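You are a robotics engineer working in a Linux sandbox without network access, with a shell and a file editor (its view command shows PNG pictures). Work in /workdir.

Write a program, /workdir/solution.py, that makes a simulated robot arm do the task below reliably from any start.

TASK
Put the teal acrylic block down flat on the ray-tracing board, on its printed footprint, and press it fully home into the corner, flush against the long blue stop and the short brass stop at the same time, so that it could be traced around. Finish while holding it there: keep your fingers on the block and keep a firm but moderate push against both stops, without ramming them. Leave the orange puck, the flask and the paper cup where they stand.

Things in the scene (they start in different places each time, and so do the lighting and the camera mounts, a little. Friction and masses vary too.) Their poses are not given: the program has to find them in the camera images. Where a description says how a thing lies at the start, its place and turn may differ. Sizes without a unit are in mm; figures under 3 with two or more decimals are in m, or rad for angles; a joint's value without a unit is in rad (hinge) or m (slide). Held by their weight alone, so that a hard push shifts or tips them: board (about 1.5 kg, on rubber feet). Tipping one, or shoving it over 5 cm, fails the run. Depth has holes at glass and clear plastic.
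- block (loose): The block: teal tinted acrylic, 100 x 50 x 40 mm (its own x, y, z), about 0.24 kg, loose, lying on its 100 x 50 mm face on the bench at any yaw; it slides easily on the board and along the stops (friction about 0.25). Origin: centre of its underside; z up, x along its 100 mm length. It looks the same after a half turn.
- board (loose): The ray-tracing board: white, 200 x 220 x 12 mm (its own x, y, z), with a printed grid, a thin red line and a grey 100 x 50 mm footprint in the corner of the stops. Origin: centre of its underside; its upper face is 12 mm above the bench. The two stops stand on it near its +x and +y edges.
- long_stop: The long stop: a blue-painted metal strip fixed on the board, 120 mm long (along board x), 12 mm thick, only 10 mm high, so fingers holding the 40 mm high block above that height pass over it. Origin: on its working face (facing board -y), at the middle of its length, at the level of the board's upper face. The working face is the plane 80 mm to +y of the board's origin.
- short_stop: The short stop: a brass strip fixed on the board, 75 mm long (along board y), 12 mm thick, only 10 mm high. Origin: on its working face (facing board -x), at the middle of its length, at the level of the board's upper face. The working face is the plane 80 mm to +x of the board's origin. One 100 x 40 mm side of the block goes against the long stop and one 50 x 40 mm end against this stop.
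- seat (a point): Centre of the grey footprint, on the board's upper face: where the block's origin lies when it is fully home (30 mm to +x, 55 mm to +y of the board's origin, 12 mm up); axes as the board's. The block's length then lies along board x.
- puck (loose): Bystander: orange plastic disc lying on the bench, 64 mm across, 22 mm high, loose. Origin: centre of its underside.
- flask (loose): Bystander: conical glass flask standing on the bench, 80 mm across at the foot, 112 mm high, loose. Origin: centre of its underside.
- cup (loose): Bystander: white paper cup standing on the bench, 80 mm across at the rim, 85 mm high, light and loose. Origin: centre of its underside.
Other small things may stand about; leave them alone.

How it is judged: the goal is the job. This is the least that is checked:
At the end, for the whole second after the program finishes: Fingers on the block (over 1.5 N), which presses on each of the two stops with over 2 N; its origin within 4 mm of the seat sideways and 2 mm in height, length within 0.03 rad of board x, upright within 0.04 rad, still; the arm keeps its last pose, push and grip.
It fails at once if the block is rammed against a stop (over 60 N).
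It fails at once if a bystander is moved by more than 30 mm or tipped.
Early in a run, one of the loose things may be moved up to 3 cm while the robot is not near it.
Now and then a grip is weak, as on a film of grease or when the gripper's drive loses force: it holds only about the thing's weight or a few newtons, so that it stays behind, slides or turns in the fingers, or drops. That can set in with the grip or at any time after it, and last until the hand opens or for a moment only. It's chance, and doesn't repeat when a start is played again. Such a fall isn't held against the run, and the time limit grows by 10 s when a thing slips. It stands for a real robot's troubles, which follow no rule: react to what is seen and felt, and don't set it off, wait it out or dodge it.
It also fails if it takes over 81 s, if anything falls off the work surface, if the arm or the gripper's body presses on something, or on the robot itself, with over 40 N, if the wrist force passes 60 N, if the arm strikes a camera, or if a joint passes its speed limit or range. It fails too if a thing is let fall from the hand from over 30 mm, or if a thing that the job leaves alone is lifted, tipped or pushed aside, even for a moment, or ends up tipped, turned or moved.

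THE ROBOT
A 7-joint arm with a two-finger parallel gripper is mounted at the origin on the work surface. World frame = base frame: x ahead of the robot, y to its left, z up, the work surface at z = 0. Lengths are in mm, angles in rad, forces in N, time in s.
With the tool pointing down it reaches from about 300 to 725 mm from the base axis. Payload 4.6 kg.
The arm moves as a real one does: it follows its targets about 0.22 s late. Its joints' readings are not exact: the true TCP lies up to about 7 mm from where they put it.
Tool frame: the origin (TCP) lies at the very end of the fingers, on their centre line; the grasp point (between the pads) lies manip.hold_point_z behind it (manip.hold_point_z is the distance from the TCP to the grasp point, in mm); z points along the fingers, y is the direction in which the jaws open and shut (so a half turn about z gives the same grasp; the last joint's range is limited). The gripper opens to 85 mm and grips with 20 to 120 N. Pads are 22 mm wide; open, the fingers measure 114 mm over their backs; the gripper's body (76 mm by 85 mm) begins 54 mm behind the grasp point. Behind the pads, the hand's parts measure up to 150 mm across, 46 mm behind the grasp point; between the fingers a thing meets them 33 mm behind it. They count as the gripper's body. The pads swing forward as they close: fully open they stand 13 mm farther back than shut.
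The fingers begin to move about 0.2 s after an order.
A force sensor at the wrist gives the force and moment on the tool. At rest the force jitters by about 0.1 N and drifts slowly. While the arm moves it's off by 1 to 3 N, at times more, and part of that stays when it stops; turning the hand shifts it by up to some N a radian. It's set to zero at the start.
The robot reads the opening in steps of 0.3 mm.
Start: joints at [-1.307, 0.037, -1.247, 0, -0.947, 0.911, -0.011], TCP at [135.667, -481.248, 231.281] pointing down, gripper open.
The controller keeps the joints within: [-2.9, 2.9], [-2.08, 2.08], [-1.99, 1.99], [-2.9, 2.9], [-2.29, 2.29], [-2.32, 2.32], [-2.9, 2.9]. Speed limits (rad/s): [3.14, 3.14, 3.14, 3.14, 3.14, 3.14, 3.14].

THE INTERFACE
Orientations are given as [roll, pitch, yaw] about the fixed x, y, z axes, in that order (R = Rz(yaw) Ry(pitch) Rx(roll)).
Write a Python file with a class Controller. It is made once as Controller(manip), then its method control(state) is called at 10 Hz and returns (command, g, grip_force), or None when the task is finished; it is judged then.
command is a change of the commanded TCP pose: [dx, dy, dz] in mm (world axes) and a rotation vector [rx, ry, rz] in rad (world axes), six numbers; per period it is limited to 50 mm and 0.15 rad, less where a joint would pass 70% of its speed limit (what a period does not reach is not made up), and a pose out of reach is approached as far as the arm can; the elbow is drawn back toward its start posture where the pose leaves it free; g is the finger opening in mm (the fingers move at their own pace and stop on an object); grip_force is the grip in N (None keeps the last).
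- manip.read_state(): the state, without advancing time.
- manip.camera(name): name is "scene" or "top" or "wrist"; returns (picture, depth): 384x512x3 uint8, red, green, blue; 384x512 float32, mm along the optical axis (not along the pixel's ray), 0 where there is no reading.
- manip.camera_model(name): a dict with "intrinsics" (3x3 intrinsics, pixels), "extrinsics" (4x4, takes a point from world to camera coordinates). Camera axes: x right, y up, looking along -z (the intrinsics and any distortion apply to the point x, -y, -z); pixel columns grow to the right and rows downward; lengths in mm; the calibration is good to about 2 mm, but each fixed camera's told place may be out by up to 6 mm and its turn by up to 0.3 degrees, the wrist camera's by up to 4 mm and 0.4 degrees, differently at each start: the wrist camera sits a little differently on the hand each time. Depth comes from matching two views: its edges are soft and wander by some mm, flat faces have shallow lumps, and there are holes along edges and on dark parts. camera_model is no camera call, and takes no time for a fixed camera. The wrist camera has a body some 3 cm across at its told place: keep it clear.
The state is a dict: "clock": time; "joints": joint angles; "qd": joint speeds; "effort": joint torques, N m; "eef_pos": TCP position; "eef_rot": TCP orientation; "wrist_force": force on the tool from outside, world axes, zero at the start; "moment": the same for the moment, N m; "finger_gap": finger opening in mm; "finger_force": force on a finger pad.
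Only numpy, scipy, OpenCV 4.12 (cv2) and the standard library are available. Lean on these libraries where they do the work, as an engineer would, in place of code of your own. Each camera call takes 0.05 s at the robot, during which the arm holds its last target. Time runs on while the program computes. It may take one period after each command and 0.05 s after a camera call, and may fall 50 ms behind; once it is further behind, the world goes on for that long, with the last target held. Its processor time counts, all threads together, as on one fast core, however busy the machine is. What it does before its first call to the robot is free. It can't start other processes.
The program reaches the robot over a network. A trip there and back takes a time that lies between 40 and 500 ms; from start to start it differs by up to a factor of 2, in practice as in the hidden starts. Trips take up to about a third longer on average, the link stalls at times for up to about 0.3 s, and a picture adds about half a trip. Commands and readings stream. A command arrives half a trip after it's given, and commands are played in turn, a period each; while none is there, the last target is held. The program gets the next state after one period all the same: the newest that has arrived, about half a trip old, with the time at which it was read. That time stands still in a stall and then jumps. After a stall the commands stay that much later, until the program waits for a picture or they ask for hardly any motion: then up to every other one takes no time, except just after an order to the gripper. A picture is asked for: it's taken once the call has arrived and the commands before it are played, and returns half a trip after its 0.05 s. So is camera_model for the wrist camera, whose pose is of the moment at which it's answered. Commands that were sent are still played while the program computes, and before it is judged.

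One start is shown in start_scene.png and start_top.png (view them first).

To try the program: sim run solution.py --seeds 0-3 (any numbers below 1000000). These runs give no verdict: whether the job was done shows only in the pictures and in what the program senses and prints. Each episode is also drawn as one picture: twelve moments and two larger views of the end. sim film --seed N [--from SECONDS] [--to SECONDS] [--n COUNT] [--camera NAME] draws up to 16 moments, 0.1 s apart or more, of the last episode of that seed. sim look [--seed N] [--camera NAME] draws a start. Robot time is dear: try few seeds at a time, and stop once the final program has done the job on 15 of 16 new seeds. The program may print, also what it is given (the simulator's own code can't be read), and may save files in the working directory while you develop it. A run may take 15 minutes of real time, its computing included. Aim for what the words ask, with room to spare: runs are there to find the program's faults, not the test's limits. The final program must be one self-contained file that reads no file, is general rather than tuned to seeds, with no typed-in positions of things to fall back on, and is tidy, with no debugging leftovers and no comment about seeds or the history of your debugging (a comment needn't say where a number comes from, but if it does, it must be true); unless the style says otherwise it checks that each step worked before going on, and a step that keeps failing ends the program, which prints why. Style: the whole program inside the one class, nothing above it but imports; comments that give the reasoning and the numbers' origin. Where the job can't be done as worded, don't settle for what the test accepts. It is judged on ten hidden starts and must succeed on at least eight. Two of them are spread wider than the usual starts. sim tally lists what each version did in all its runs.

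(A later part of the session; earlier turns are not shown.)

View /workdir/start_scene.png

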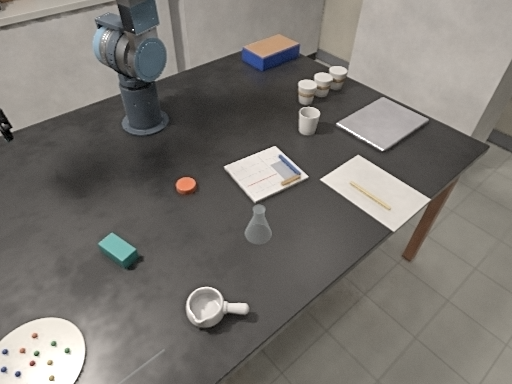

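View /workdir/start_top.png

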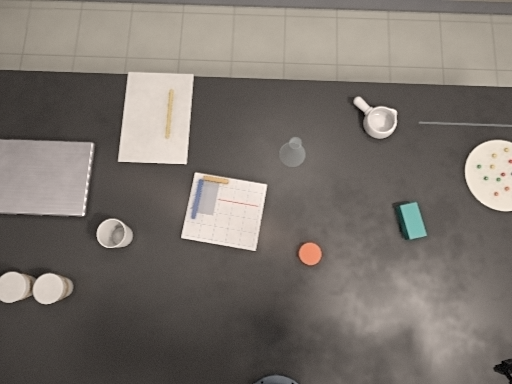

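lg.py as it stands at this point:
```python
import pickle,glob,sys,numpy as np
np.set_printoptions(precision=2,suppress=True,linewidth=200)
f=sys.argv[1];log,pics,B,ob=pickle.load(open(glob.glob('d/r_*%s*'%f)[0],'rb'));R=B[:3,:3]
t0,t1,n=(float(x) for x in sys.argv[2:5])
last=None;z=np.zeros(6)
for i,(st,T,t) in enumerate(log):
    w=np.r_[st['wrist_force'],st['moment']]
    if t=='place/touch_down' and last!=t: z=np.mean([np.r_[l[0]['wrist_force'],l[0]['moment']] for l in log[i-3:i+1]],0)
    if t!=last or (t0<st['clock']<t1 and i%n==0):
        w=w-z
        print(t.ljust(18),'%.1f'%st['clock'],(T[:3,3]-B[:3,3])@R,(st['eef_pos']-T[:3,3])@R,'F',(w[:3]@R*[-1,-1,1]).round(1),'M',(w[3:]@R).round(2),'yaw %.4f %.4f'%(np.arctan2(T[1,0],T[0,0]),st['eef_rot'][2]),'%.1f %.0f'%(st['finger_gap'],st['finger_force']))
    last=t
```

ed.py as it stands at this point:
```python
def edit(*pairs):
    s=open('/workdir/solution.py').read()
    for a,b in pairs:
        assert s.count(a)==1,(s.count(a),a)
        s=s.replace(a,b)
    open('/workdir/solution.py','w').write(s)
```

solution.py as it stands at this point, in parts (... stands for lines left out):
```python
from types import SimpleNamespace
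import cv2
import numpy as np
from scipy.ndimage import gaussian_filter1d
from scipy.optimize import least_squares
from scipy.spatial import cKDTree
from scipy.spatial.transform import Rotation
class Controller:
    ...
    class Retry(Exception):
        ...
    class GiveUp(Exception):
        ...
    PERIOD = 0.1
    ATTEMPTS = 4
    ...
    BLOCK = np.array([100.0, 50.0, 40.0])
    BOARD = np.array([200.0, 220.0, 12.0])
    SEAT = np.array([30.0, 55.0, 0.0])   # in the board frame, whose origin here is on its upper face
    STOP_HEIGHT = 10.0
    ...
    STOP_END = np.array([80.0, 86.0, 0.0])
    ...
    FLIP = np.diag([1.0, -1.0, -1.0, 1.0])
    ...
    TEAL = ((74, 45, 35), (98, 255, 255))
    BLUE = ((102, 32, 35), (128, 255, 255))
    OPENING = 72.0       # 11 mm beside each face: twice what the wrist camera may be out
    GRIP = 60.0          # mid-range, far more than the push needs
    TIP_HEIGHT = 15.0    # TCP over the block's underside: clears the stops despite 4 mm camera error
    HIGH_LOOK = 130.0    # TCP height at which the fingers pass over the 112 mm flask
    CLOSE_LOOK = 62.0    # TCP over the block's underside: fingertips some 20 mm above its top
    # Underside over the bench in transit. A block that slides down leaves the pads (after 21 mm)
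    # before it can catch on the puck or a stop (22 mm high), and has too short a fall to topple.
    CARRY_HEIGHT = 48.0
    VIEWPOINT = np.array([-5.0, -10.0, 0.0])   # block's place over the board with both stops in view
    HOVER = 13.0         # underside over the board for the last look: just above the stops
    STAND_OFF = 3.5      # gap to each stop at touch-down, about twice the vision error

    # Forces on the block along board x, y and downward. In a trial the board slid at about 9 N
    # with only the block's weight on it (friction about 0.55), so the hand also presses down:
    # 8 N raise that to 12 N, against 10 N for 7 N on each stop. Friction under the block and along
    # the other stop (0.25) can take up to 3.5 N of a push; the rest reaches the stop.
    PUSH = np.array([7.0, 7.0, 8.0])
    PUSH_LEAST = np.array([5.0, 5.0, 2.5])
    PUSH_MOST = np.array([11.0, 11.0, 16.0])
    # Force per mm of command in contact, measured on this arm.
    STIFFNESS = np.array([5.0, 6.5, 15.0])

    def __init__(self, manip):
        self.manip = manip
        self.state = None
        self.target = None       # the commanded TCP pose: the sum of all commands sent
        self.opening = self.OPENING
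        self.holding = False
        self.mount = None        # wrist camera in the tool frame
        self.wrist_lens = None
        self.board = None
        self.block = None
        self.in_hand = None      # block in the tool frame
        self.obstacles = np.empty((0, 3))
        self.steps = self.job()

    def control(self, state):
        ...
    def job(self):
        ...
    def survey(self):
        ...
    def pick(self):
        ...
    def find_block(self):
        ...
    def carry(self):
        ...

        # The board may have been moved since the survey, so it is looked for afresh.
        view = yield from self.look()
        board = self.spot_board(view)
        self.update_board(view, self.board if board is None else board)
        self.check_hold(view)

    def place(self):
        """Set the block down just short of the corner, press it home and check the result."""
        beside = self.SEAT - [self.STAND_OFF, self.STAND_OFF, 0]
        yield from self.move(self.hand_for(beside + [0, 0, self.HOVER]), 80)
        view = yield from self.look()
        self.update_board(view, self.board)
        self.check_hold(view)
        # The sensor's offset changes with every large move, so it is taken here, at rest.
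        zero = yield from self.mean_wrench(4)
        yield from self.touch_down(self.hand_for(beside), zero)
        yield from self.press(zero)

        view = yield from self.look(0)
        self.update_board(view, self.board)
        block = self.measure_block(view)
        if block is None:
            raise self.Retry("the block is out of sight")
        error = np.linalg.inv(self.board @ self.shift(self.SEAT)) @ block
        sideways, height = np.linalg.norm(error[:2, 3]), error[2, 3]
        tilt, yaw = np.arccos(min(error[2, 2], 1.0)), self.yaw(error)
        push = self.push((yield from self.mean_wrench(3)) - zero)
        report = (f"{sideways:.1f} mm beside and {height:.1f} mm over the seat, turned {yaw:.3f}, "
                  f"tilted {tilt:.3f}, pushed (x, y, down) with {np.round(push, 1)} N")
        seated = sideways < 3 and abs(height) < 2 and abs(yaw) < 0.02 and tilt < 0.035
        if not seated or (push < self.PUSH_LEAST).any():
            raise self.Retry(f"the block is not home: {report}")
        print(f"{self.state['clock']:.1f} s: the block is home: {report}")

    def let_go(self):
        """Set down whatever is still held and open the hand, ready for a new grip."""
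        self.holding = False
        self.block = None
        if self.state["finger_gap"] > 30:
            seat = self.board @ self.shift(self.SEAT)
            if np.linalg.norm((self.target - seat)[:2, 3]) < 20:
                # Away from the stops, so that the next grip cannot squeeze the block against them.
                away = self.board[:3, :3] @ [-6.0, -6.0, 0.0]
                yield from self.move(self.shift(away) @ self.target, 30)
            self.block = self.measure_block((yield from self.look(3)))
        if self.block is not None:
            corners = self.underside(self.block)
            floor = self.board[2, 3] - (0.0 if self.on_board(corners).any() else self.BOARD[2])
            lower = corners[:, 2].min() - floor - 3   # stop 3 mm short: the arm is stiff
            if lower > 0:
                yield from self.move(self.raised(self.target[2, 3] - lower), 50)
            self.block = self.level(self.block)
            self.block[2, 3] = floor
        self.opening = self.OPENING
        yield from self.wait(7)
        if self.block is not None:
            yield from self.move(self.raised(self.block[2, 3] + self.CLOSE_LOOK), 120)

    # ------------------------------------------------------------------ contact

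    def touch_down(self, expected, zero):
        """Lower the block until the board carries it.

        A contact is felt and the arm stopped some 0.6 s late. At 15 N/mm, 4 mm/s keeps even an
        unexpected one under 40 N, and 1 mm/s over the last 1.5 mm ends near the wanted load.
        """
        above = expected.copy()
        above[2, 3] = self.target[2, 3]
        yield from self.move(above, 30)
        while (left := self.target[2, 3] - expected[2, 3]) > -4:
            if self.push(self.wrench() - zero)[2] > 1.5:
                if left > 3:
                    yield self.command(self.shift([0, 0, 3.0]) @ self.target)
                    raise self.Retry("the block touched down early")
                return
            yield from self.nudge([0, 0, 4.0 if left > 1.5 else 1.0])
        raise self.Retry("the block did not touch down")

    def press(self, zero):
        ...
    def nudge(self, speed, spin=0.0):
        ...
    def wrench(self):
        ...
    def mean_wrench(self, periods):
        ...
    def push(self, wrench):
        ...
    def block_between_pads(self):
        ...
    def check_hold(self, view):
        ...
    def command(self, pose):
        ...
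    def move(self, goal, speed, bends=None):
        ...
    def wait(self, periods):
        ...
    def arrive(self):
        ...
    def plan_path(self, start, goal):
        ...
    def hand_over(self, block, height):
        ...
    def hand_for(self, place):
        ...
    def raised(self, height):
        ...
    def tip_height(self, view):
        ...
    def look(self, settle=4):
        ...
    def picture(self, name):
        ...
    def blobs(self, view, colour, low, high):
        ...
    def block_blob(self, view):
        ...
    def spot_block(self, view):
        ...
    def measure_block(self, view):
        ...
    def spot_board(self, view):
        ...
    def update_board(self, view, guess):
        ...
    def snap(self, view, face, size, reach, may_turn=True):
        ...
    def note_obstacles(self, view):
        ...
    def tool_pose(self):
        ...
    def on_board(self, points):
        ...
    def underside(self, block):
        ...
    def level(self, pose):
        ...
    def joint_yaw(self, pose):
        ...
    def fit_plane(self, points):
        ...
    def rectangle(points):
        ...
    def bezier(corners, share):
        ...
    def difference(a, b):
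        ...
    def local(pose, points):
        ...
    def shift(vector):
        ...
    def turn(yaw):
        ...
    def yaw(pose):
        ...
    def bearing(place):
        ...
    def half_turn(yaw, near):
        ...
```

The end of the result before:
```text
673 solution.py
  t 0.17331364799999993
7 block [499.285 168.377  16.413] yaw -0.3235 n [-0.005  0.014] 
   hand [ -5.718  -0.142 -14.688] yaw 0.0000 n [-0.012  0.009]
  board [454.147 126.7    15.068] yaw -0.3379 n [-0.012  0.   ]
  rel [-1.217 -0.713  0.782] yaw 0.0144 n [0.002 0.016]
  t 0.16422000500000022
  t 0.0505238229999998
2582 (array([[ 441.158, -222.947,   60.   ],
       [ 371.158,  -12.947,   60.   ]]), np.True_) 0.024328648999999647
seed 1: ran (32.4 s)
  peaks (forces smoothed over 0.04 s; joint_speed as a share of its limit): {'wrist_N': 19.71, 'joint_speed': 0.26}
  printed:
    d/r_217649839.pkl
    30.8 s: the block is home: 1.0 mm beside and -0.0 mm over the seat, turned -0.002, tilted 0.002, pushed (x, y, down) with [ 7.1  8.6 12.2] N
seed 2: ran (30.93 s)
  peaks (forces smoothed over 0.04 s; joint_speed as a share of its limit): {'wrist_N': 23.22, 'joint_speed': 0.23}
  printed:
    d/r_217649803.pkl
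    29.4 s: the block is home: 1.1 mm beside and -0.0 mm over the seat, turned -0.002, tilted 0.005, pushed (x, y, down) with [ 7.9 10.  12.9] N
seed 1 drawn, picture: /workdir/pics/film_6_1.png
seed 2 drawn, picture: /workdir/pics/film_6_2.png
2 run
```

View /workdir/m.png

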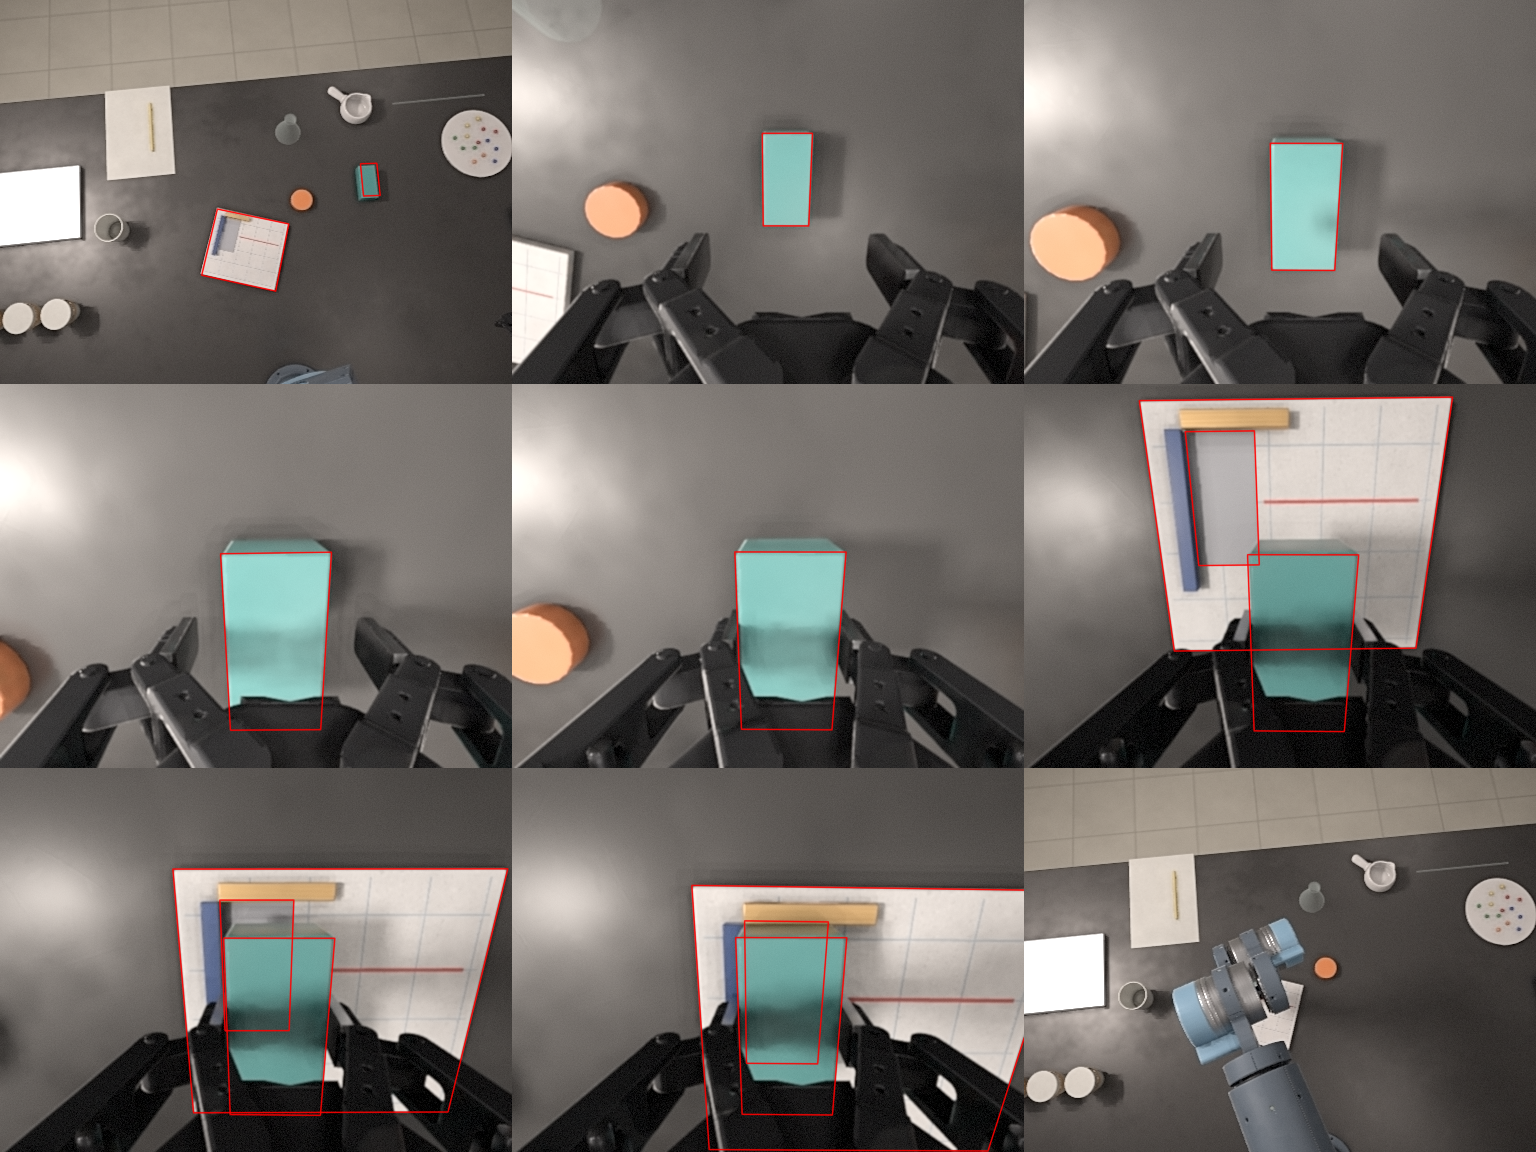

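```bash
cd /workdir; python3 lg.py 217649839 20 40 2; python3 lg.py 217649803 20 40 2
```

View /workdir/pics/film_6_1.png

```text
pick/find_block    0.0 [-596.06 -654.14  222.68] [-2.38 -0.03  0.54] F [-0. -0.  0.] M [ 0.   -0.01  0.  ] yaw -1.2976 -1.2960 85.4 0
pick/move          3.3 [-130.3  -648.83  114.13] [-8.77  0.35  5.17] F [ 0.7 -0.  -0.3] M [-0.   -0.03 -0.01] yaw -1.6169 -1.6103 72.1 0
pick/look          4.5 [-126.26 -654.36   54.39] [-3.41  4.41 52.21] F [-0.   0.1  0.8] M [ 0.01  0.   -0.01] yaw -1.6124 -1.6170 72.1 0
pick/move          4.9 [-126.29 -654.36   53.23] [-0.95  1.03 13.62] F [ 0.7  0.1 -0.5] M [-0.01  0.    0.  ] yaw -1.6124 -1.6136 72.1 0
pick/arrive        6.5 [-127.34 -654.32    6.98] [ 0.57 -0.08 26.07] F [ 0.8  0.3 -0.2] M [-0. -0. -0.] yaw -1.6088 -1.6106 72.1 0
pick               7.0 [-127.34 -654.32    6.98] [0.16 0.01 1.76] F [ 0.9  0.1 -0.1] M [-0.    0.02 -0.  ] yaw -1.6088 -1.6085 72.1 0
pick/wait          7.8 [-127.34 -654.32    6.98] [ 0.08 -0.4   0.42] F [ 1.  -0.1  5.3] M [-0.01 -0.07 -0.02] yaw -1.6088 -1.6088 48.9 63
carry/move         8.0 [-127.32 -654.31    8.81] [ 0.05 -0.41 -1.42] F [ 1.5 -0.1 10.2] M [ 0.03 -0.04 -0.02] yaw -1.6088 -1.6089 48.9 64
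carry/look         8.8 [-126.84 -654.12   54.98] [ -0.67  -0.15 -37.07] F [ 0.5  0.3 -2.5] M [-0.01 -0.01 -0.01] yaw -1.6088 -1.6089 48.9 62
carry/move         9.2 [-125.82 -653.74   54.97] [-1.01 -0.8  -4.98] F [ 0.7  0.1 -1.8] M [-0.01 -0.   -0.01] yaw -1.6066 -1.6088 48.9 63
carry/look         14.4 [-13.42  -7.25  51.08] [-23.78 -13.5    0.6 ] F [-2.2 -4.4 -2.2] M [ 0.05 -0.05  0.06] yaw 0.3513 0.2856 48.9 62
place/move         14.8 [-12.98  -6.65  50.84] [-3.43 -2.3   0.52] F [-2.2 -3.9 -2.6] M [ 0.05 -0.05  0.08] yaw 0.3515 0.3435 48.9 62
place/look         16.8 [26.6  47.94 28.36] [-11.52 -16.35   6.84] F [-2.3 -4.2 -3. ] M [ 0.05 -0.03  0.08] yaw 0.3682 0.3634 48.9 62
place/mean_wrench  17.2 [26.6  47.94 28.36] [-1.47 -2.27  1.06] F [-2.1 -4.  -2.3] M [ 0.05 -0.02  0.08] yaw 0.3682 0.3676 48.9 62
place/touch_down   18.2 [26.96 47.99 28.36] [-0.39 -0.25  0.27] F [ 0.1 -0.1  0.1] M [-0.01 -0.01  0.01] yaw 0.3675 0.3681 48.9 62
place/touch_down   20.2 [28.06 48.16 21.15] [-0.07 -0.05  2.84] F [ 0.  -0.2 -0.1] M [ 0.    0.   -0.02] yaw 0.3655 0.3657 48.9 62
place/touch_down   20.4 [28.06 48.16 20.35] [-0.09 -0.08  2.79] F [0.1 0.2 0.1] M [ 0.01  0.01 -0.  ] yaw 0.3655 0.3656 48.9 62
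place/touch_down   20.6 [28.07 48.16 19.55] [-0.09 -0.09  2.81] F [ 0.   0.1 -0.1] M [ 0. -0. -0.] yaw 0.3655 0.3657 48.9 62
place/touch_down   20.8 [28.07 48.16 18.75] [-0.06 -0.14  2.82] F [ 0.  -0.1  0.1] M [ 0.01 -0.01 -0.  ] yaw 0.3655 0.3655 48.9 62
place/touch_down   21.0 [28.07 48.16 17.95] [-0.05 -0.19  2.8 ] F [ 0.  -0.   0.2] M [ 0.    0.   -0.01] yaw 0.3655 0.3655 48.9 62
place/touch_down   21.2 [28.07 48.16 17.15] [-0.04 -0.2   2.85] F [-0.2 -0.1 -0.1] M [ 0.01 -0.01 -0.01] yaw 0.3655 0.3655 48.9 62
place/touch_down   21.4 [28.07 48.16 16.35] [-0.06 -0.19  2.88] F [-0.3  0.   0. ] M [ 0.01 -0.   -0.01] yaw 0.3655 0.3655 48.9 62
place/touch_down   21.6 [28.07 48.16 16.15] [-0.04 -0.19  2.29] F [0.2 0.1 0.1] M [-0.01 -0.01  0.01] yaw 0.3655 0.3655 48.9 62
place/touch_down   21.8 [28.07 48.16 15.95] [-0.04 -0.19  1.66] F [-0.1  0.1  0. ] M [-0.   -0.   -0.01] yaw 0.3655 0.3655 48.9 62
place/touch_down   22.0 [28.07 48.16 15.75] [-0.05 -0.19  1.12] F [-0.  -0.2  0. ] M [ 0.   -0.   -0.01] yaw 0.3655 0.3655 48.9 62
place/touch_down   22.2 [28.07 48.16 15.55] [-0.05 -0.19  0.91] F [-0.1 -0.2  0.3] M [ 0.01 -0.01  0.01] yaw 0.3655 0.3655 48.9 62
place/touch_down   22.4 [28.07 48.16 15.35] [-0.04 -0.22  0.89] F [0.2 0.2 0.2] M [0.01 0.01 0.01] yaw 0.3655 0.3655 48.9 62
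place/touch_down   22.6 [28.07 48.16 15.15] [-0.03 -0.23  0.92] F [-0.  -0.1  0.2] M [-0.    0.01  0.  ] yaw 0.3655 0.3655 48.9 62
place/touch_down   22.8 [28.07 48.16 14.95] [-0.04 -0.23  0.91] F [-0.  -0.1  0.1] M [ 0.   -0.01 -0.  ] yaw 0.3655 0.3655 48.9 62
place/touch_down   23.0 [28.07 48.16 14.75] [-0.03 -0.23  0.88] F [-0.1 -0.   0.2] M [ 0.01 -0.01  0.01] yaw 0.3655 0.3655 48.9 62
place/touch_down   23.2 [28.07 48.16 14.55] [-0.02 -0.23  0.9 ] F [-0.2  0.   0.2] M [-0.    0.01  0.01] yaw 0.3655 0.3655 48.9 62
place/touch_down   23.4 [28.07 48.16 14.35] [-0.04 -0.23  0.88] F [-0.2 -0.1  0.3] M [ 0.    0.01 -0.01] yaw 0.3655 0.3655 48.9 62
place/touch_down   23.6 [28.07 48.17 14.15] [-0.03 -0.23  0.9 ] F [ 0.1 -0.2  0.1] M [ 0.    0.01 -0.  ] yaw 0.3655 0.3655 48.9 62
place/press        23.7 [28.18 48.28 14.13] [-0.12 -0.33  0.87] F [ 0.1 -0.1  1.6] M [-0.1   0.08 -0.  ] yaw 0.3655 0.3655 48.9 63
place/press        23.8 [28.29 48.39 14.11] [-0.21 -0.44  0.87] F [ 0.4 -0.   3.4] M [-0.13  0.18 -0.01] yaw 0.3655 0.3655 48.9 63
place/press        24.0 [28.51 48.61 14.09] [-0.37 -0.63  0.87] F [1.3 0.5 7.5] M [-0.23  0.36 -0.02] yaw 0.3655 0.3655 48.9 63
place/press        24.2 [28.73 48.83 14.09] [-0.5  -0.82  0.83] F [ 2.5  0.6 12.5] M [-0.33  0.57 -0.  ] yaw 0.3655 0.3654 48.9 64
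place/press        24.4 [28.95 49.04 14.15] [-0.68 -1.02  0.72] F [ 4.1  1.2 21.1] M [-0.45  0.89  0.01] yaw 0.3655 0.3654 48.9 65
place/press        24.6 [29.17 49.26 14.27] [-0.48 -1.11  0.59] F [ 4.   1.1 21.3] M [-0.53  0.93 -0.01] yaw 0.3655 0.3651 48.9 65
place/press        24.8 [29.39 49.48 14.39] [-0.33 -1.18  0.47] F [ 4.1  1.1 21.4] M [-0.57  0.96 -0.02] yaw 0.3655 0.3649 48.9 65
place/press        25.0 [29.61 49.7  14.51] [-0.27 -1.31  0.35] F [ 4.   1.1 20.7] M [-0.53  0.94 -0.02] yaw 0.3655 0.3647 48.9 65
place/press        25.2 [29.83 49.92 14.63] [-0.26 -1.46  0.23] F [ 3.5  1.  19.4] M [-0.49  0.86 -0.01] yaw 0.3655 0.3644 48.9 65
place/press        25.4 [30.05 50.14 14.75] [-0.26 -1.6   0.12] F [ 3.5  1.  17.9] M [-0.45  0.8  -0.01] yaw 0.3655 0.3642 48.9 65
place/press        25.6 [30.27 50.36 14.87] [-0.28 -1.7   0.01] F [ 3.   1.7 16.5] M [-0.57  0.69 -0.01] yaw 0.3655 0.3641 48.9 64
place/press        25.8 [30.49 50.58 14.93] [-0.32 -1.75 -0.05] F [ 2.4  1.9 15.2] M [-0.59  0.6   0.  ] yaw 0.3655 0.3640 48.9 64
place/press        25.9 [30.71 50.8  14.93] [-0.37 -1.81 -0.04] F [ 2.   1.7 14. ] M [-0.57  0.53 -0.  ] yaw 0.3655 0.3640 48.9 64
place/press        26.2 [30.93 51.02 14.93] [-0.43 -1.85 -0.03] F [ 2.   2.5 12.6] M [-0.66  0.49  0.01] yaw 0.3655 0.3640 48.9 64
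place/press        26.4 [31.15 51.24 14.93] [-0.63 -1.98 -0.04] F [ 3.1  3.4 13.2] M [-0.82  0.66  0.03] yaw 0.3655 0.3639 48.9 64
place/press        26.6 [31.37 51.46 14.93] [-0.85 -2.09 -0.05] F [ 4.1  3.9 13.8] M [-0.87  0.85  0.03] yaw 0.3655 0.3639 48.9 64
place/press        26.8 [31.51 51.68 14.93] [-0.98 -2.16 -0.05] F [ 5.5  4.3 15.1] M [-0.93  1.09  0.04] yaw 0.3655 0.3639 48.9 64
place/press        27.0 [31.54 51.9  14.93] [-1.   -2.23 -0.06] F [ 6.9  5.  16.2] M [-0.98  1.31  0.03] yaw 0.3655 0.3639 48.9 64
place/press        27.2 [31.54 52.12 15.05] [-1.   -2.31 -0.2 ] F [ 8.1  5.5 17.3] M [-1.03  1.52  0.03] yaw 0.3655 0.3639 48.9 64
place/press        27.4 [31.54 52.34 15.17] [-0.98 -2.35 -0.32] F [ 9.2  5.8 18. ] M [-1.09  1.7   0.02] yaw 0.3655 0.3639 48.9 65
place/press        27.5 [31.54 52.56 15.29] [-0.98 -2.39 -0.44] F [ 9.   5.9 18. ] M [-1.09  1.71  0.03] yaw 0.3655 0.3639 48.9 65
place/press        27.8 [31.54 52.78 15.41] [-0.99 -2.35 -0.56] F [ 9.1  5.4 16.6] M [-1.    1.64  0.02] yaw 0.3655 0.3639 48.9 64
place/press        28.0 [31.54 53.   15.47] [-0.99 -2.32 -0.6 ] F [ 8.4  5.1 14.9] M [-0.91  1.55  0.02] yaw 0.3655 0.3639 48.9 64
place/press        28.2 [31.54 53.22 15.47] [-0.99 -2.32 -0.6 ] F [ 7.8  4.6 13.4] M [-0.82  1.45  0.02] yaw 0.3655 0.3640 48.9 64
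place/press        28.4 [31.54 53.44 15.47] [-1.   -2.31 -0.59] F [ 7.4  4.1 11.8] M [-0.74  1.35  0.02] yaw 0.3655 0.3640 48.9 64
place/press        28.6 [31.54 53.66 15.47] [-1.   -2.27 -0.58] F [ 7.2  4.1 10.8] M [-0.69  1.3   0.  ] yaw 0.3655 0.3641 48.9 64
place/press        28.8 [31.54 53.88 15.47] [-1.   -2.23 -0.57] F [ 6.9  3.9 10.7] M [-0.68  1.3   0.01] yaw 0.3655 0.3641 48.9 64
place/press        29.0 [31.54 54.1  15.47] [-0.99 -2.28 -0.58] F [ 6.8  5.  10.8] M [-0.86  1.24  0.05] yaw 0.3655 0.3641 48.9 64
place/press        29.2 [31.54 54.15 15.47] [-1.01 -2.3  -0.58] F [ 6.8  6.  11.5] M [-1.1   1.25  0.07] yaw 0.3655 0.3640 48.9 64
place/press        29.4 [31.54 54.17 15.47] [-1.   -2.3  -0.58] F [ 6.8  7.  11.7] M [-1.3   1.25  0.11] yaw 0.3655 0.3639 48.9 64
place/press        29.6 [31.54 54.17 15.47] [-0.99 -2.29 -0.57] F [ 7.1  8.2 11.9] M [-1.46  1.24  0.16] yaw 0.3655 0.3639 48.9 64
place/press        29.8 [31.54 54.17 15.47] [-0.99 -2.27 -0.57] F [ 6.8  8.5 12.1] M [-1.54  1.27  0.15] yaw 0.3655 0.3639 48.9 64
place/mean_wrench  30.0 [31.54 54.17 15.47] [-0.99 -2.27 -0.57] F [ 6.9  8.5 12.1] M [-1.57  1.28  0.15] yaw 0.3655 0.3639 48.9 64
place/mean_wrench  30.7 [31.54 54.17 15.47] [-0.99 -2.27 -0.57] F [ 7.   8.6 12.2] M [-1.57  1.3   0.15] yaw 0.3655 0.3639 48.9 64
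                   30.8 [31.54 54.17 15.47] [-0.99 -2.28 -0.58] F [ 7.   8.6 12.2] M [-1.57  1.3   0.15] yaw 0.3655 0.3639 48.9 64
pick/find_block    0.0 [ -90.04 -671.83  219.46] [-1.76 -1.51  0.5 ] F [-0. -0.  0.] M [-0.    0.01 -0.  ] yaw -1.2902 -1.2960 85.4 0
pick/move          3.1 [ 285.51 -350.11  109.8 ] [-1.76 -1.99  3.95] F [ 0.4 -1.2  0.1] M [ 0.01 -0.03 -0.01] yaw -0.0555 -0.0634 72.1 0
pick/look          4.1 [ 274.5  -350.32   48.96] [ 7.07  0.39 35.81] F [ 1.1 -0.9  0.3] M [ 0.   -0.02 -0.  ] yaw -0.0455 -0.0505 72.1 0
pick/move          4.5 [ 274.47 -350.32   47.81] [ 0.37 -0.05  3.76] F [ 0.7 -0.8 -0. ] M [-0.   -0.02 -0.01] yaw -0.0455 -0.0458 72.1 0
pick/arrive        5.8 [ 273.4  -350.32    1.91] [ 0.38 -0.23 17.39] F [ 0.7 -0.5  0.2] M [ 0.   -0.01 -0.02] yaw -0.0457 -0.0455 72.1 0
pick               6.3 [ 273.4  -350.32    1.91] [ 0.07 -0.27  1.38] F [ 0.2 -0.8  0.2] M [-0.01 -0.01 -0.01] yaw -0.0457 -0.0455 72.1 0
pick/wait          6.8 [ 273.4  -350.32    1.91] [ 0.43 -0.3   0.47] F [ 1.6 -1.3  6.9] M [-0.12  0.28  0.  ] yaw -0.0457 -0.0458 48.9 63
carry/move         7.0 [ 273.42 -350.32    3.74] [ 0.41 -0.33 -1.37] F [ 0.4 -1.8 10.1] M [ 0.01  0.01 -0.01] yaw -0.0457 -0.0458 48.9 63
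carry/look         7.9 [ 273.98 -350.13   49.91] [ -0.15  -0.37 -23.76] F [ 1.2 -0.5 -2.3] M [-0.01 -0.02 -0.01] yaw -0.0457 -0.0459 48.9 62
carry/move         8.3 [ 273.44 -349.53   49.91] [ 0.68 -0.89 -1.5 ] F [ 0.6 -1.2 -2.6] M [ 0.   -0.01  0.  ] yaw -0.0464 -0.0459 48.9 62
carry/look         11.7 [ -4.21 -39.5   52.03] [-13.42 -37.95   0.39] F [ 0.8 -0.7 -2.9] M [ 0.03 -0.01 -0.02] yaw -0.3256 -0.3097 48.9 62
place/move         12.1 [ -4.01 -38.94  51.89] [-1.58 -4.28  0.36] F [ 0.2 -1.3 -2.7] M [ 0.02 -0.04 -0.  ] yaw -0.3256 -0.3241 48.9 62
place/look         14.4 [26.87 51.43 28.37] [ -3.24 -10.05   2.82] F [ 0.3 -1.  -2.4] M [ 0.01 -0.01 -0.  ] yaw -0.3225 -0.3229 48.9 62
place/mean_wrench  14.8 [26.87 51.43 28.37] [-0.16 -0.92  0.43] F [ 0.4 -0.8 -2.7] M [-0.   -0.01 -0.01] yaw -0.3225 -0.3226 48.9 62
place/touch_down   15.6 [27.26 51.52 28.36] [-0.3  -0.27  0.25] F [ 0.1  0.2 -0.1] M [-0.    0.    0.01] yaw -0.3231 -0.3226 48.9 62
place/touch_down   20.1 [28.44 51.78 15.25] [ 0.07 -0.17  0.78] F [-0.2 -0.1 -0.2] M [-0.01  0.   -0.01] yaw -0.3248 -0.3249 48.9 62
place/touch_down   20.3 [28.44 51.78 15.05] [ 0.07 -0.16  0.8 ] F [-0.1  0.  -0.3] M [-0.   -0.   -0.01] yaw -0.3248 -0.3249 48.9 62
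place/touch_down   20.5 [28.44 51.78 14.85] [ 0.07 -0.17  0.78] F [-0.2 -0.1 -0.1] M [-0.01  0.   -0.  ] yaw -0.3248 -0.3249 48.9 62
place/touch_down   20.7 [28.44 51.78 14.65] [ 0.07 -0.16  0.79] F [-0.1 -0.2 -0.2] M [-0.02  0.01  0.01] yaw -0.3248 -0.3249 48.9 62
place/touch_down   20.9 [28.44 51.78 14.45] [ 0.06 -0.16  0.78] F [-0.   0.4  0.8] M [0.01 0.01 0.01] yaw -0.3248 -0.3249 48.9 62
place/press        21.0 [28.55 51.89 14.42] [-0.03 -0.26  0.79] F [0.3 0.4 1.7] M [-0.03  0.06  0.02] yaw -0.3248 -0.3249 48.9 62
place/press        21.1 [28.66 52.   14.41] [-0.11 -0.36  0.78] F [0.5 0.6 4.4] M [-0.08  0.18  0.02] yaw -0.3248 -0.3249 48.9 63
place/press        21.3 [28.88 52.22 14.4 ] [-0.27 -0.52  0.75] F [1.5 1.5 9.2] M [-0.15  0.36  0.03] yaw -0.3248 -0.3249 48.9 63
place/press        21.5 [29.1  52.44 14.4 ] [-0.46 -0.72  0.69] F [ 3.3  2.8 18.6] M [-0.39  0.74  0.02] yaw -0.3248 -0.3249 48.9 65
place/press        21.7 [29.32 52.66 14.52] [-0.55 -0.84  0.53] F [ 5.1  3.5 24.8] M [-0.54  1.07  0.01] yaw -0.3248 -0.3249 48.9 65
place/press        21.9 [29.54 52.88 14.64] [-0.39 -0.78  0.41] F [ 5.2  3.5 24.8] M [-0.58  1.12  0.02] yaw -0.3248 -0.3249 48.9 65
place/press        22.1 [29.76 53.1  14.76] [-0.38 -0.82  0.29] F [ 4.9  3.2 23.6] M [-0.54  1.04  0.01] yaw -0.3248 -0.3249 48.9 65
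place/press        22.3 [29.98 53.32 14.88] [-0.37 -0.87  0.18] F [ 4.3  2.7 21.9] M [-0.45  0.98  0.01] yaw -0.3248 -0.3249 48.9 65
place/press        22.5 [30.2  53.54 15.  ] [-0.36 -0.93  0.08] F [ 4.1  2.8 20.1] M [-0.39  0.89  0.  ] yaw -0.3248 -0.3249 48.9 65
place/press        22.7 [30.42 53.76 15.12] [-0.35 -0.98 -0.04] F [ 3.6  2.5 18.1] M [-0.33  0.78  0.01] yaw -0.3248 -0.3249 48.9 65
place/press        22.9 [30.64 53.98 15.24] [-0.35 -1.04 -0.15] F [ 3.3  2.3 16.1] M [-0.28  0.71  0.01] yaw -0.3248 -0.3249 48.9 64
place/press        23.1 [30.86 54.2  15.24] [-0.36 -1.09 -0.14] F [ 2.8  1.8 14.2] M [-0.2   0.62  0.02] yaw -0.3248 -0.3249 48.9 64
place/press        23.3 [31.08 54.42 15.24] [-0.46 -1.22 -0.14] F [ 3.2  2.2 13.5] M [-0.21  0.68  0.02] yaw -0.3248 -0.3249 48.9 64
place/press        23.5 [31.3  54.64 15.24] [-0.66 -1.42 -0.14] F [ 4.9  2.8 14.4] M [-0.31  0.92  0.04] yaw -0.3248 -0.3249 48.9 64
place/press        23.7 [31.37 54.86 15.24] [-0.71 -1.63 -0.15] F [ 6.3  3.5 16. ] M [-0.38  1.17  0.04] yaw -0.3248 -0.3249 48.9 64
place/press        23.9 [31.4  55.08 15.36] [-0.72 -1.81 -0.27] F [ 7.3  5.1 17.5] M [-0.71  1.32  0.05] yaw -0.3248 -0.3248 48.9 64
place/press        24.1 [31.4  55.3  15.48] [-0.71 -1.98 -0.4 ] F [ 7.6  6.5 18.5] M [-0.95  1.41  0.05] yaw -0.3248 -0.3248 48.9 65
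place/press        24.3 [31.4 55.3 15.6] [-0.72 -1.84 -0.51] F [ 7.8  6.4 18.1] M [-0.99  1.41  0.03] yaw -0.3248 -0.3249 48.9 65
place/press        24.5 [31.4  55.32 15.72] [-0.72 -1.63 -0.62] F [ 7.4  6.1 16.3] M [-0.91  1.36  0.03] yaw -0.3248 -0.3249 48.9 64
place/press        24.7 [31.4  55.45 15.72] [-0.72 -1.63 -0.6 ] F [ 6.8  5.2 14.1] M [-0.79  1.26  0.03] yaw -0.3248 -0.3249 48.9 64
place/press        24.9 [31.4  55.67 15.72] [-0.73 -1.8  -0.59] F [ 6.8  4.7 12.3] M [-0.71  1.21  0.03] yaw -0.3248 -0.3248 48.9 64
place/press        25.1 [31.4  55.89 15.72] [-0.73 -1.98 -0.58] F [ 6.4  4.5 11.5] M [-0.67  1.15  0.04] yaw -0.3248 -0.3248 48.9 64
place/press        25.3 [31.4  56.11 15.72] [-0.74 -2.   -0.58] F [ 6.3  4.3 11. ] M [-0.66  1.13  0.02] yaw -0.3248 -0.3248 48.9 64
place/press        25.5 [31.4  56.33 15.72] [-0.74 -1.98 -0.58] F [ 6.5  4.4 11.2] M [-0.65  1.11  0.02] yaw -0.3248 -0.3248 48.9 64
place/press        25.7 [31.43 56.55 15.72] [-0.76 -1.96 -0.58] F [ 6.3  4.4 11.3] M [-0.66  1.12  0.04] yaw -0.3248 -0.3248 48.9 64
place/press        25.9 [31.46 56.77 15.72] [-0.79 -1.95 -0.57] F [ 6.2  4.5 11.1] M [-0.64  1.13  0.02] yaw -0.3248 -0.3248 48.9 64
place/press        26.1 [31.49 56.99 15.72] [-0.82 -1.96 -0.57] F [ 6.4  4.7 11.5] M [-0.67  1.16  0.02] yaw -0.3248 -0.3248 48.9 64
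place/press        26.3 [31.49 57.21 15.72] [-0.82 -1.97 -0.58] F [ 6.6  4.5 11.5] M [-0.68  1.18  0.04] yaw -0.3248 -0.3248 48.9 64
place/press        26.5 [31.52 57.26 15.72] [-0.87 -1.94 -0.58] F [ 6.2  6.9 12.2] M [-1.09  1.07  0.09] yaw -0.3248 -0.3248 48.9 64
place/press        26.7 [31.58 57.26 15.72] [-0.93 -1.9  -0.58] F [ 5.3  8.6 12.7] M [-1.49  0.94  0.15] yaw -0.3248 -0.3249 48.9 64
place/press        26.9 [31.8  57.26 15.72] [-1.16 -1.89 -0.58] F [ 5.2  9.5 13.6] M [-1.66  0.93  0.18] yaw -0.3248 -0.3250 48.9 64
place/press        27.1 [32.02 57.26 15.72] [-1.37 -1.89 -0.58] F [ 5.5  9.5 13.9] M [-1.66  0.98  0.18] yaw -0.3248 -0.3250 48.9 64
place/press        27.3 [32.24 57.26 15.72] [-1.59 -1.88 -0.58] F [ 6.2  9.8 14.6] M [-1.7   1.08  0.17] yaw -0.3248 -0.3250 48.9 64
place/press        27.5 [32.24 57.26 15.72] [-1.58 -1.87 -0.59] F [ 7.2 10.3 15.4] M [-1.76  1.27  0.18] yaw -0.3248 -0.3250 48.9 64
place/press        27.7 [32.24 57.26 15.78] [-1.57 -1.87 -0.65] F [ 8.1 11.  16.5] M [-1.84  1.42  0.19] yaw -0.3248 -0.3250 48.9 64
place/press        27.9 [32.24 57.26 15.9 ] [-1.57 -1.86 -0.77] F [ 8.4 11.  16.7] M [-1.85  1.47  0.2 ] yaw -0.3248 -0.3250 48.9 64
place/press        28.1 [32.24 57.26 16.02] [-1.57 -1.86 -0.89] F [ 8.5 10.9 16.4] M [-1.84  1.47  0.21] yaw -0.3248 -0.3250 48.9 64
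place/press        28.3 [32.24 57.26 16.02] [-1.57 -1.86 -0.88] F [ 8.3 10.5 14.9] M [-1.82  1.43  0.21] yaw -0.3248 -0.3250 48.9 64
place/press        28.5 [32.24 57.26 16.02] [-1.58 -1.86 -0.87] F [ 8.1 10.2 13.6] M [-1.78  1.38  0.19] yaw -0.3248 -0.3250 48.9 64
place/press        28.7 [32.24 57.26 16.02] [-1.58 -1.86 -0.86] F [ 8.  10.4 13. ] M [-1.78  1.35  0.2 ] yaw -0.3248 -0.3250 48.9 64
place/mean_wrench  28.8 [32.24 57.26 16.02] [-1.58 -1.86 -0.87] F [ 7.7 10.1 12.8] M [-1.77  1.35  0.2 ] yaw -0.3248 -0.3250 48.9 64
place/mean_wrench  29.3 [32.24 57.26 16.02] [-1.58 -1.86 -0.87] F [ 8.1 10.  13. ] M [-1.78  1.36  0.21] yaw -0.3248 -0.3250 48.9 64
                   29.4 [32.24 57.26 16.02] [-1.57 -1.86 -0.86] F [ 7.8  9.9 12.8] M [-1.78  1.35  0.21] yaw -0.3248 -0.3250 48.9 64
```

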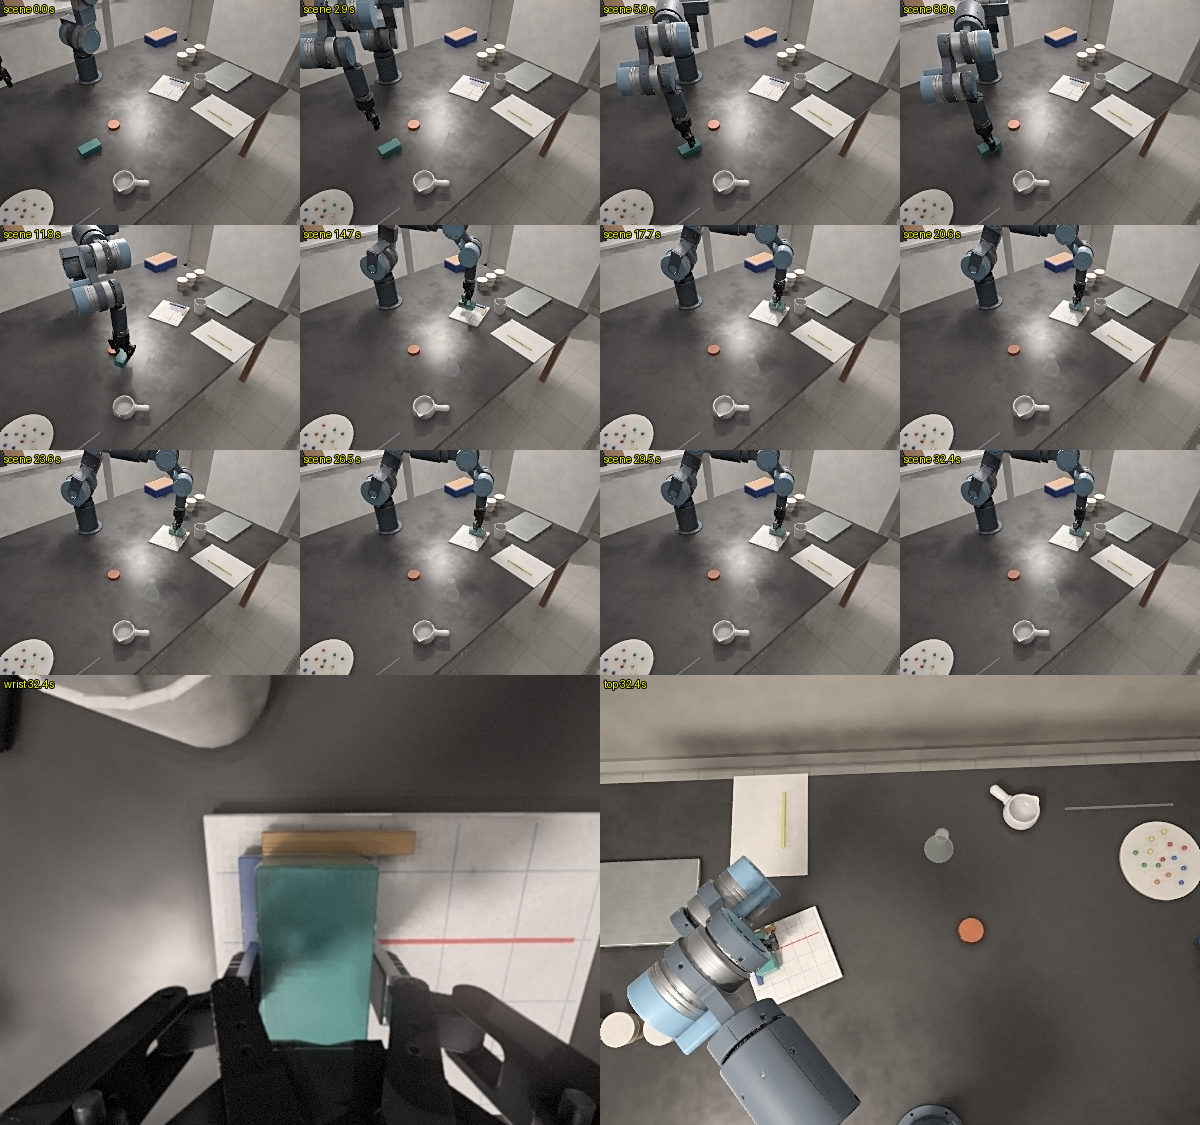

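```bash
cd /workdir; python3 - <<'E'
from ed import edit
s=open('solution.py').read()
def seg(a,b): i=s.index(a); return s[i:s.index(b,i)]
edit((seg('    HOVER = 13.0','    def __init__'),'''    HOVER = 12.0         # underside over the board for the last look: just above the stops
    STAND_OFF = 3.0      # gap to each stop on the way down; vision was within 1.5 mm in trials
    SKIM = 1.0           # underside over the board while the stops are felt for

    # In a trial the board slid at 9 N with only the block on it: a friction of about 0.53, or
    # 5.5 N at each stop plus 0.37 N for each N that presses it down. The push stays just below that.
    SIDE_PUSH = 4.5
    SIDE_PER_DOWN = 0.35
    DOWN_PUSH = 6.0      # the descent stops here; the arm's lag adds some N more
    DOWN_MOST = 18.0
    FRICTION = 0.25      # of the block on board and stops, from the task description
    SIDE_STIFFNESS = 7.0  # N per mm of command, measured in contact; downward it is up to 28

'''),
(seg('    def place(self)','    def let_go'),'''    def place(self):
        """Bring the block down just short of the corner, press it home and check the result."""
        beside = self.SEAT - [self.STAND_OFF, self.STAND_OFF, 0]
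        yield from self.move(self.hand_for(beside + [0, 0, self.HOVER]), 80)
        view = yield from self.look()
        self.update_board(view, self.board)
        self.check_hold(view)
        # The sensor's offset changes with every large move, so it is taken here, at rest.
        zero = yield from self.mean_wrench(4)
        yield from self.lower(self.hand_for(beside + [0, 0, self.SKIM]), zero)
        yield from self.press(zero)

        view = yield from self.look(0)
        self.update_board(view, self.board)
        self.check_hold(view)
        error = np.linalg.inv(self.board @ self.shift(self.SEAT)) @ view.tool @ self.in_hand
        sideways, height = np.linalg.norm(error[:2, 3]), error[2, 3]
        tilt, yaw = np.arccos(min(error[2, 2], 1.0)), self.yaw(error)
        push = self.push((yield from self.mean_wrench(3)) - zero)
        report = (f"{sideways:.1f} mm beside and {height:.1f} mm over the seat, turned {yaw:.3f}, "
                  f"tilted {tilt:.3f}, pushed (x, y, down) with {np.round(push, 1)} N")
        seated = sideways < 3 and abs(height) < 1.5 and abs(yaw) < 0.025 and tilt < 0.025
        if not (seated and self.firm(push)):
            raise self.Retry(f"the block is not home: {report}")
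        print(f"{self.state['clock']:.1f} s: the block is home: {report}")

'''),
(seg('    def touch_down','    def nudge'),'''    def lower(self, goal, zero):
        """Come down to the goal, ready to meet the board early should the block have slid.

        The arm stops some 0.7 s after a contact begins. At 28 N/mm, 2.5 mm/s keeps that under 50 N.
        """
        above = goal.copy()
        above[2, 3] = self.target[2, 3]
        yield from self.move(above, 30)
        while (left := self.target[2, 3] - goal[2, 3]) > 0.05:
            if self.push(self.wrench() - zero)[2] > 1.5:
                yield self.command(self.raised(self.target[2, 3] + 3))
                raise self.Retry("the block touched down early")
            yield from self.nudge([0, 0, min(2.5, left / self.PERIOD)])

    def press(self, zero):
        """Feel for both stops, then press down and build up the push, all under force control.

        The stops come first because, with the block loaded down, its friction on the board would
        feel just like a stop.
        """
        start = self.target
        # A push that has not built up after this travel is giving way, in the grip or under the
        # board. The extra mm allow for the vision error, the arm's spring and 1 mm of stiction.
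        limit = np.array([self.STAND_OFF + 5, self.STAND_OFF + 5, self.SKIM + 2.5])
        wrench = self.wrench() - zero
        cornered, calm = False, 0
        for _ in range(180):
            wrench += 0.6 * (self.wrench() - zero - wrench)
            push = self.push(wrench)
            side, down = push[:2], push[2]
            wanted = self.SIDE_PUSH + self.SIDE_PER_DOWN * np.clip(down, 0, 14)
            touching = cornered | (self.on_stops(push) > 1.0)
            cornered = cornered or (touching.all() and side.min() > 0.7 * wanted)

            # Close the error in 2 s, about three times the loop's delay, so as not to overshoot.
            # The least speed, 0.2 mm/s, gets the joints through their stiction.
            speed = np.where(touching, np.maximum((wanted - side) / self.SIDE_STIFFNESS / 2, 0.2), 0.8)
            speed = np.r_[speed * (side < 0.92 * wanted), 0.35 * (cornered and down < self.DOWN_PUSH)]
            travel = (self.target - start)[:3, 3] @ self.board[:3, :3] * [1, 1, -1]
            speed[travel > limit] = 0.0
            speed[push > [wanted + 4, wanted + 4, self.DOWN_MOST]] = -0.5

            # A block that meets the long stop with one corner feels a twist of 50 mm times the
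            # push; one that lies flush feels much less. Yield to more than half of that.
            twist = -wrench[3:] @ self.target[:3, 2]
            turned = self.yaw(self.target @ np.linalg.inv(start)) * np.sign(twist)
            askew = side[1] > 3 and abs(twist) > 0.025 * side[1] and turned < 0.02

            calm = 0 if speed.any() or askew else calm + 1
            if calm == 8:
                break
            yield from self.nudge(speed, 0.005 * np.sign(twist) * askew)
        if not self.firm(push):
            raise self.Retry(f"the push gives way at {np.round(push, 1)} N (x, y, down)")

    def on_stops(self, push):
        """The least that reaches each stop, were friction on the board and the other stop all against it."""
        return push[:2] - self.FRICTION * (max(push[2], 0) + np.maximum(push[1::-1], 0))

    def firm(self, push):
        return self.on_stops(push).min() > 2.3 and push[2] > 3

'''))
E
sed -i "s#place/touch_down#place/lower#" lg.py; cat solution.py tail.py > dev.py; sim run dev.py --seeds 3-6
```

```text
seed 3: ran (38.78 s)
  peaks (forces smoothed over 0.04 s; joint_speed as a share of its limit): {'wrist_N': 16.78, 'joint_speed': 0.23}
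  printed:
    d/r_217833156.pkl
    9.1 s: the block has slid 4.1 mm and turned 0.00 in the hand
    17.4 s: the block has slid 4.4 mm and turned 0.00 in the hand
    25.6 s: the block has slid 4.2 mm and turned 0.00 in the hand
    33.9 s: the block has slid 4.1 mm and turned 0.00 in the hand
    Giving up: 4 attempts failed
seed 4: ran (71.47 s)
  peaks (forces smoothed over 0.04 s; joint_speed as a share of its limit): {'wrist_N': 17.01, 'joint_speed': 0.19}
  printed:
    d/r_217833294.pkl
    16.3 s: the block has slid 4.0 mm and turned 0.00 in the hand
    45.6 s: the block has slid 3.9 mm and turned 0.00 in the hand
    69.8 s: the block is home: 1.8 mm beside and 0.3 mm over the seat, turned 0.000, tilted 0.008, pushed (x, y, down) with [7.5 7.7 7.6] N
seed 5: stopped at 12.12 s: the force at the wrist passed 60 N (12.12 s)
  peaks (forces smoothed over 0.04 s; joint_speed as a share of its limit): {'wrist_N': 64.62, 'joint_speed': 0.2}
  printed:
    d/r_217833156.pkl
    10.1 s: the block has slid 3.6 mm and turned 0.00 in the hand
seed 6: stopped at 81.00 s: out of time (81.0 s)
  peaks (forces smoothed over 0.04 s; joint_speed as a share of its limit): {'wrist_N': 19.44, 'joint_speed': 0.25}
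  printed:
    d/r_217833156.pkl
    34.2 s: the block has slid 4.6 mm and turned 0.00 in the hand
    64.1 s: the block has slid 5.7 mm and turned 0.00 in the hand
seed 3 drawn, picture: /workdir/pics/film_10_3.png
seed 4 drawn, picture: /workdir/pics/film_10_4.png
seed 5 drawn, picture: /workdir/pics/film_10_5.png
seed 6 drawn, picture: /workdir/pics/film_10_6.png
4 run
```

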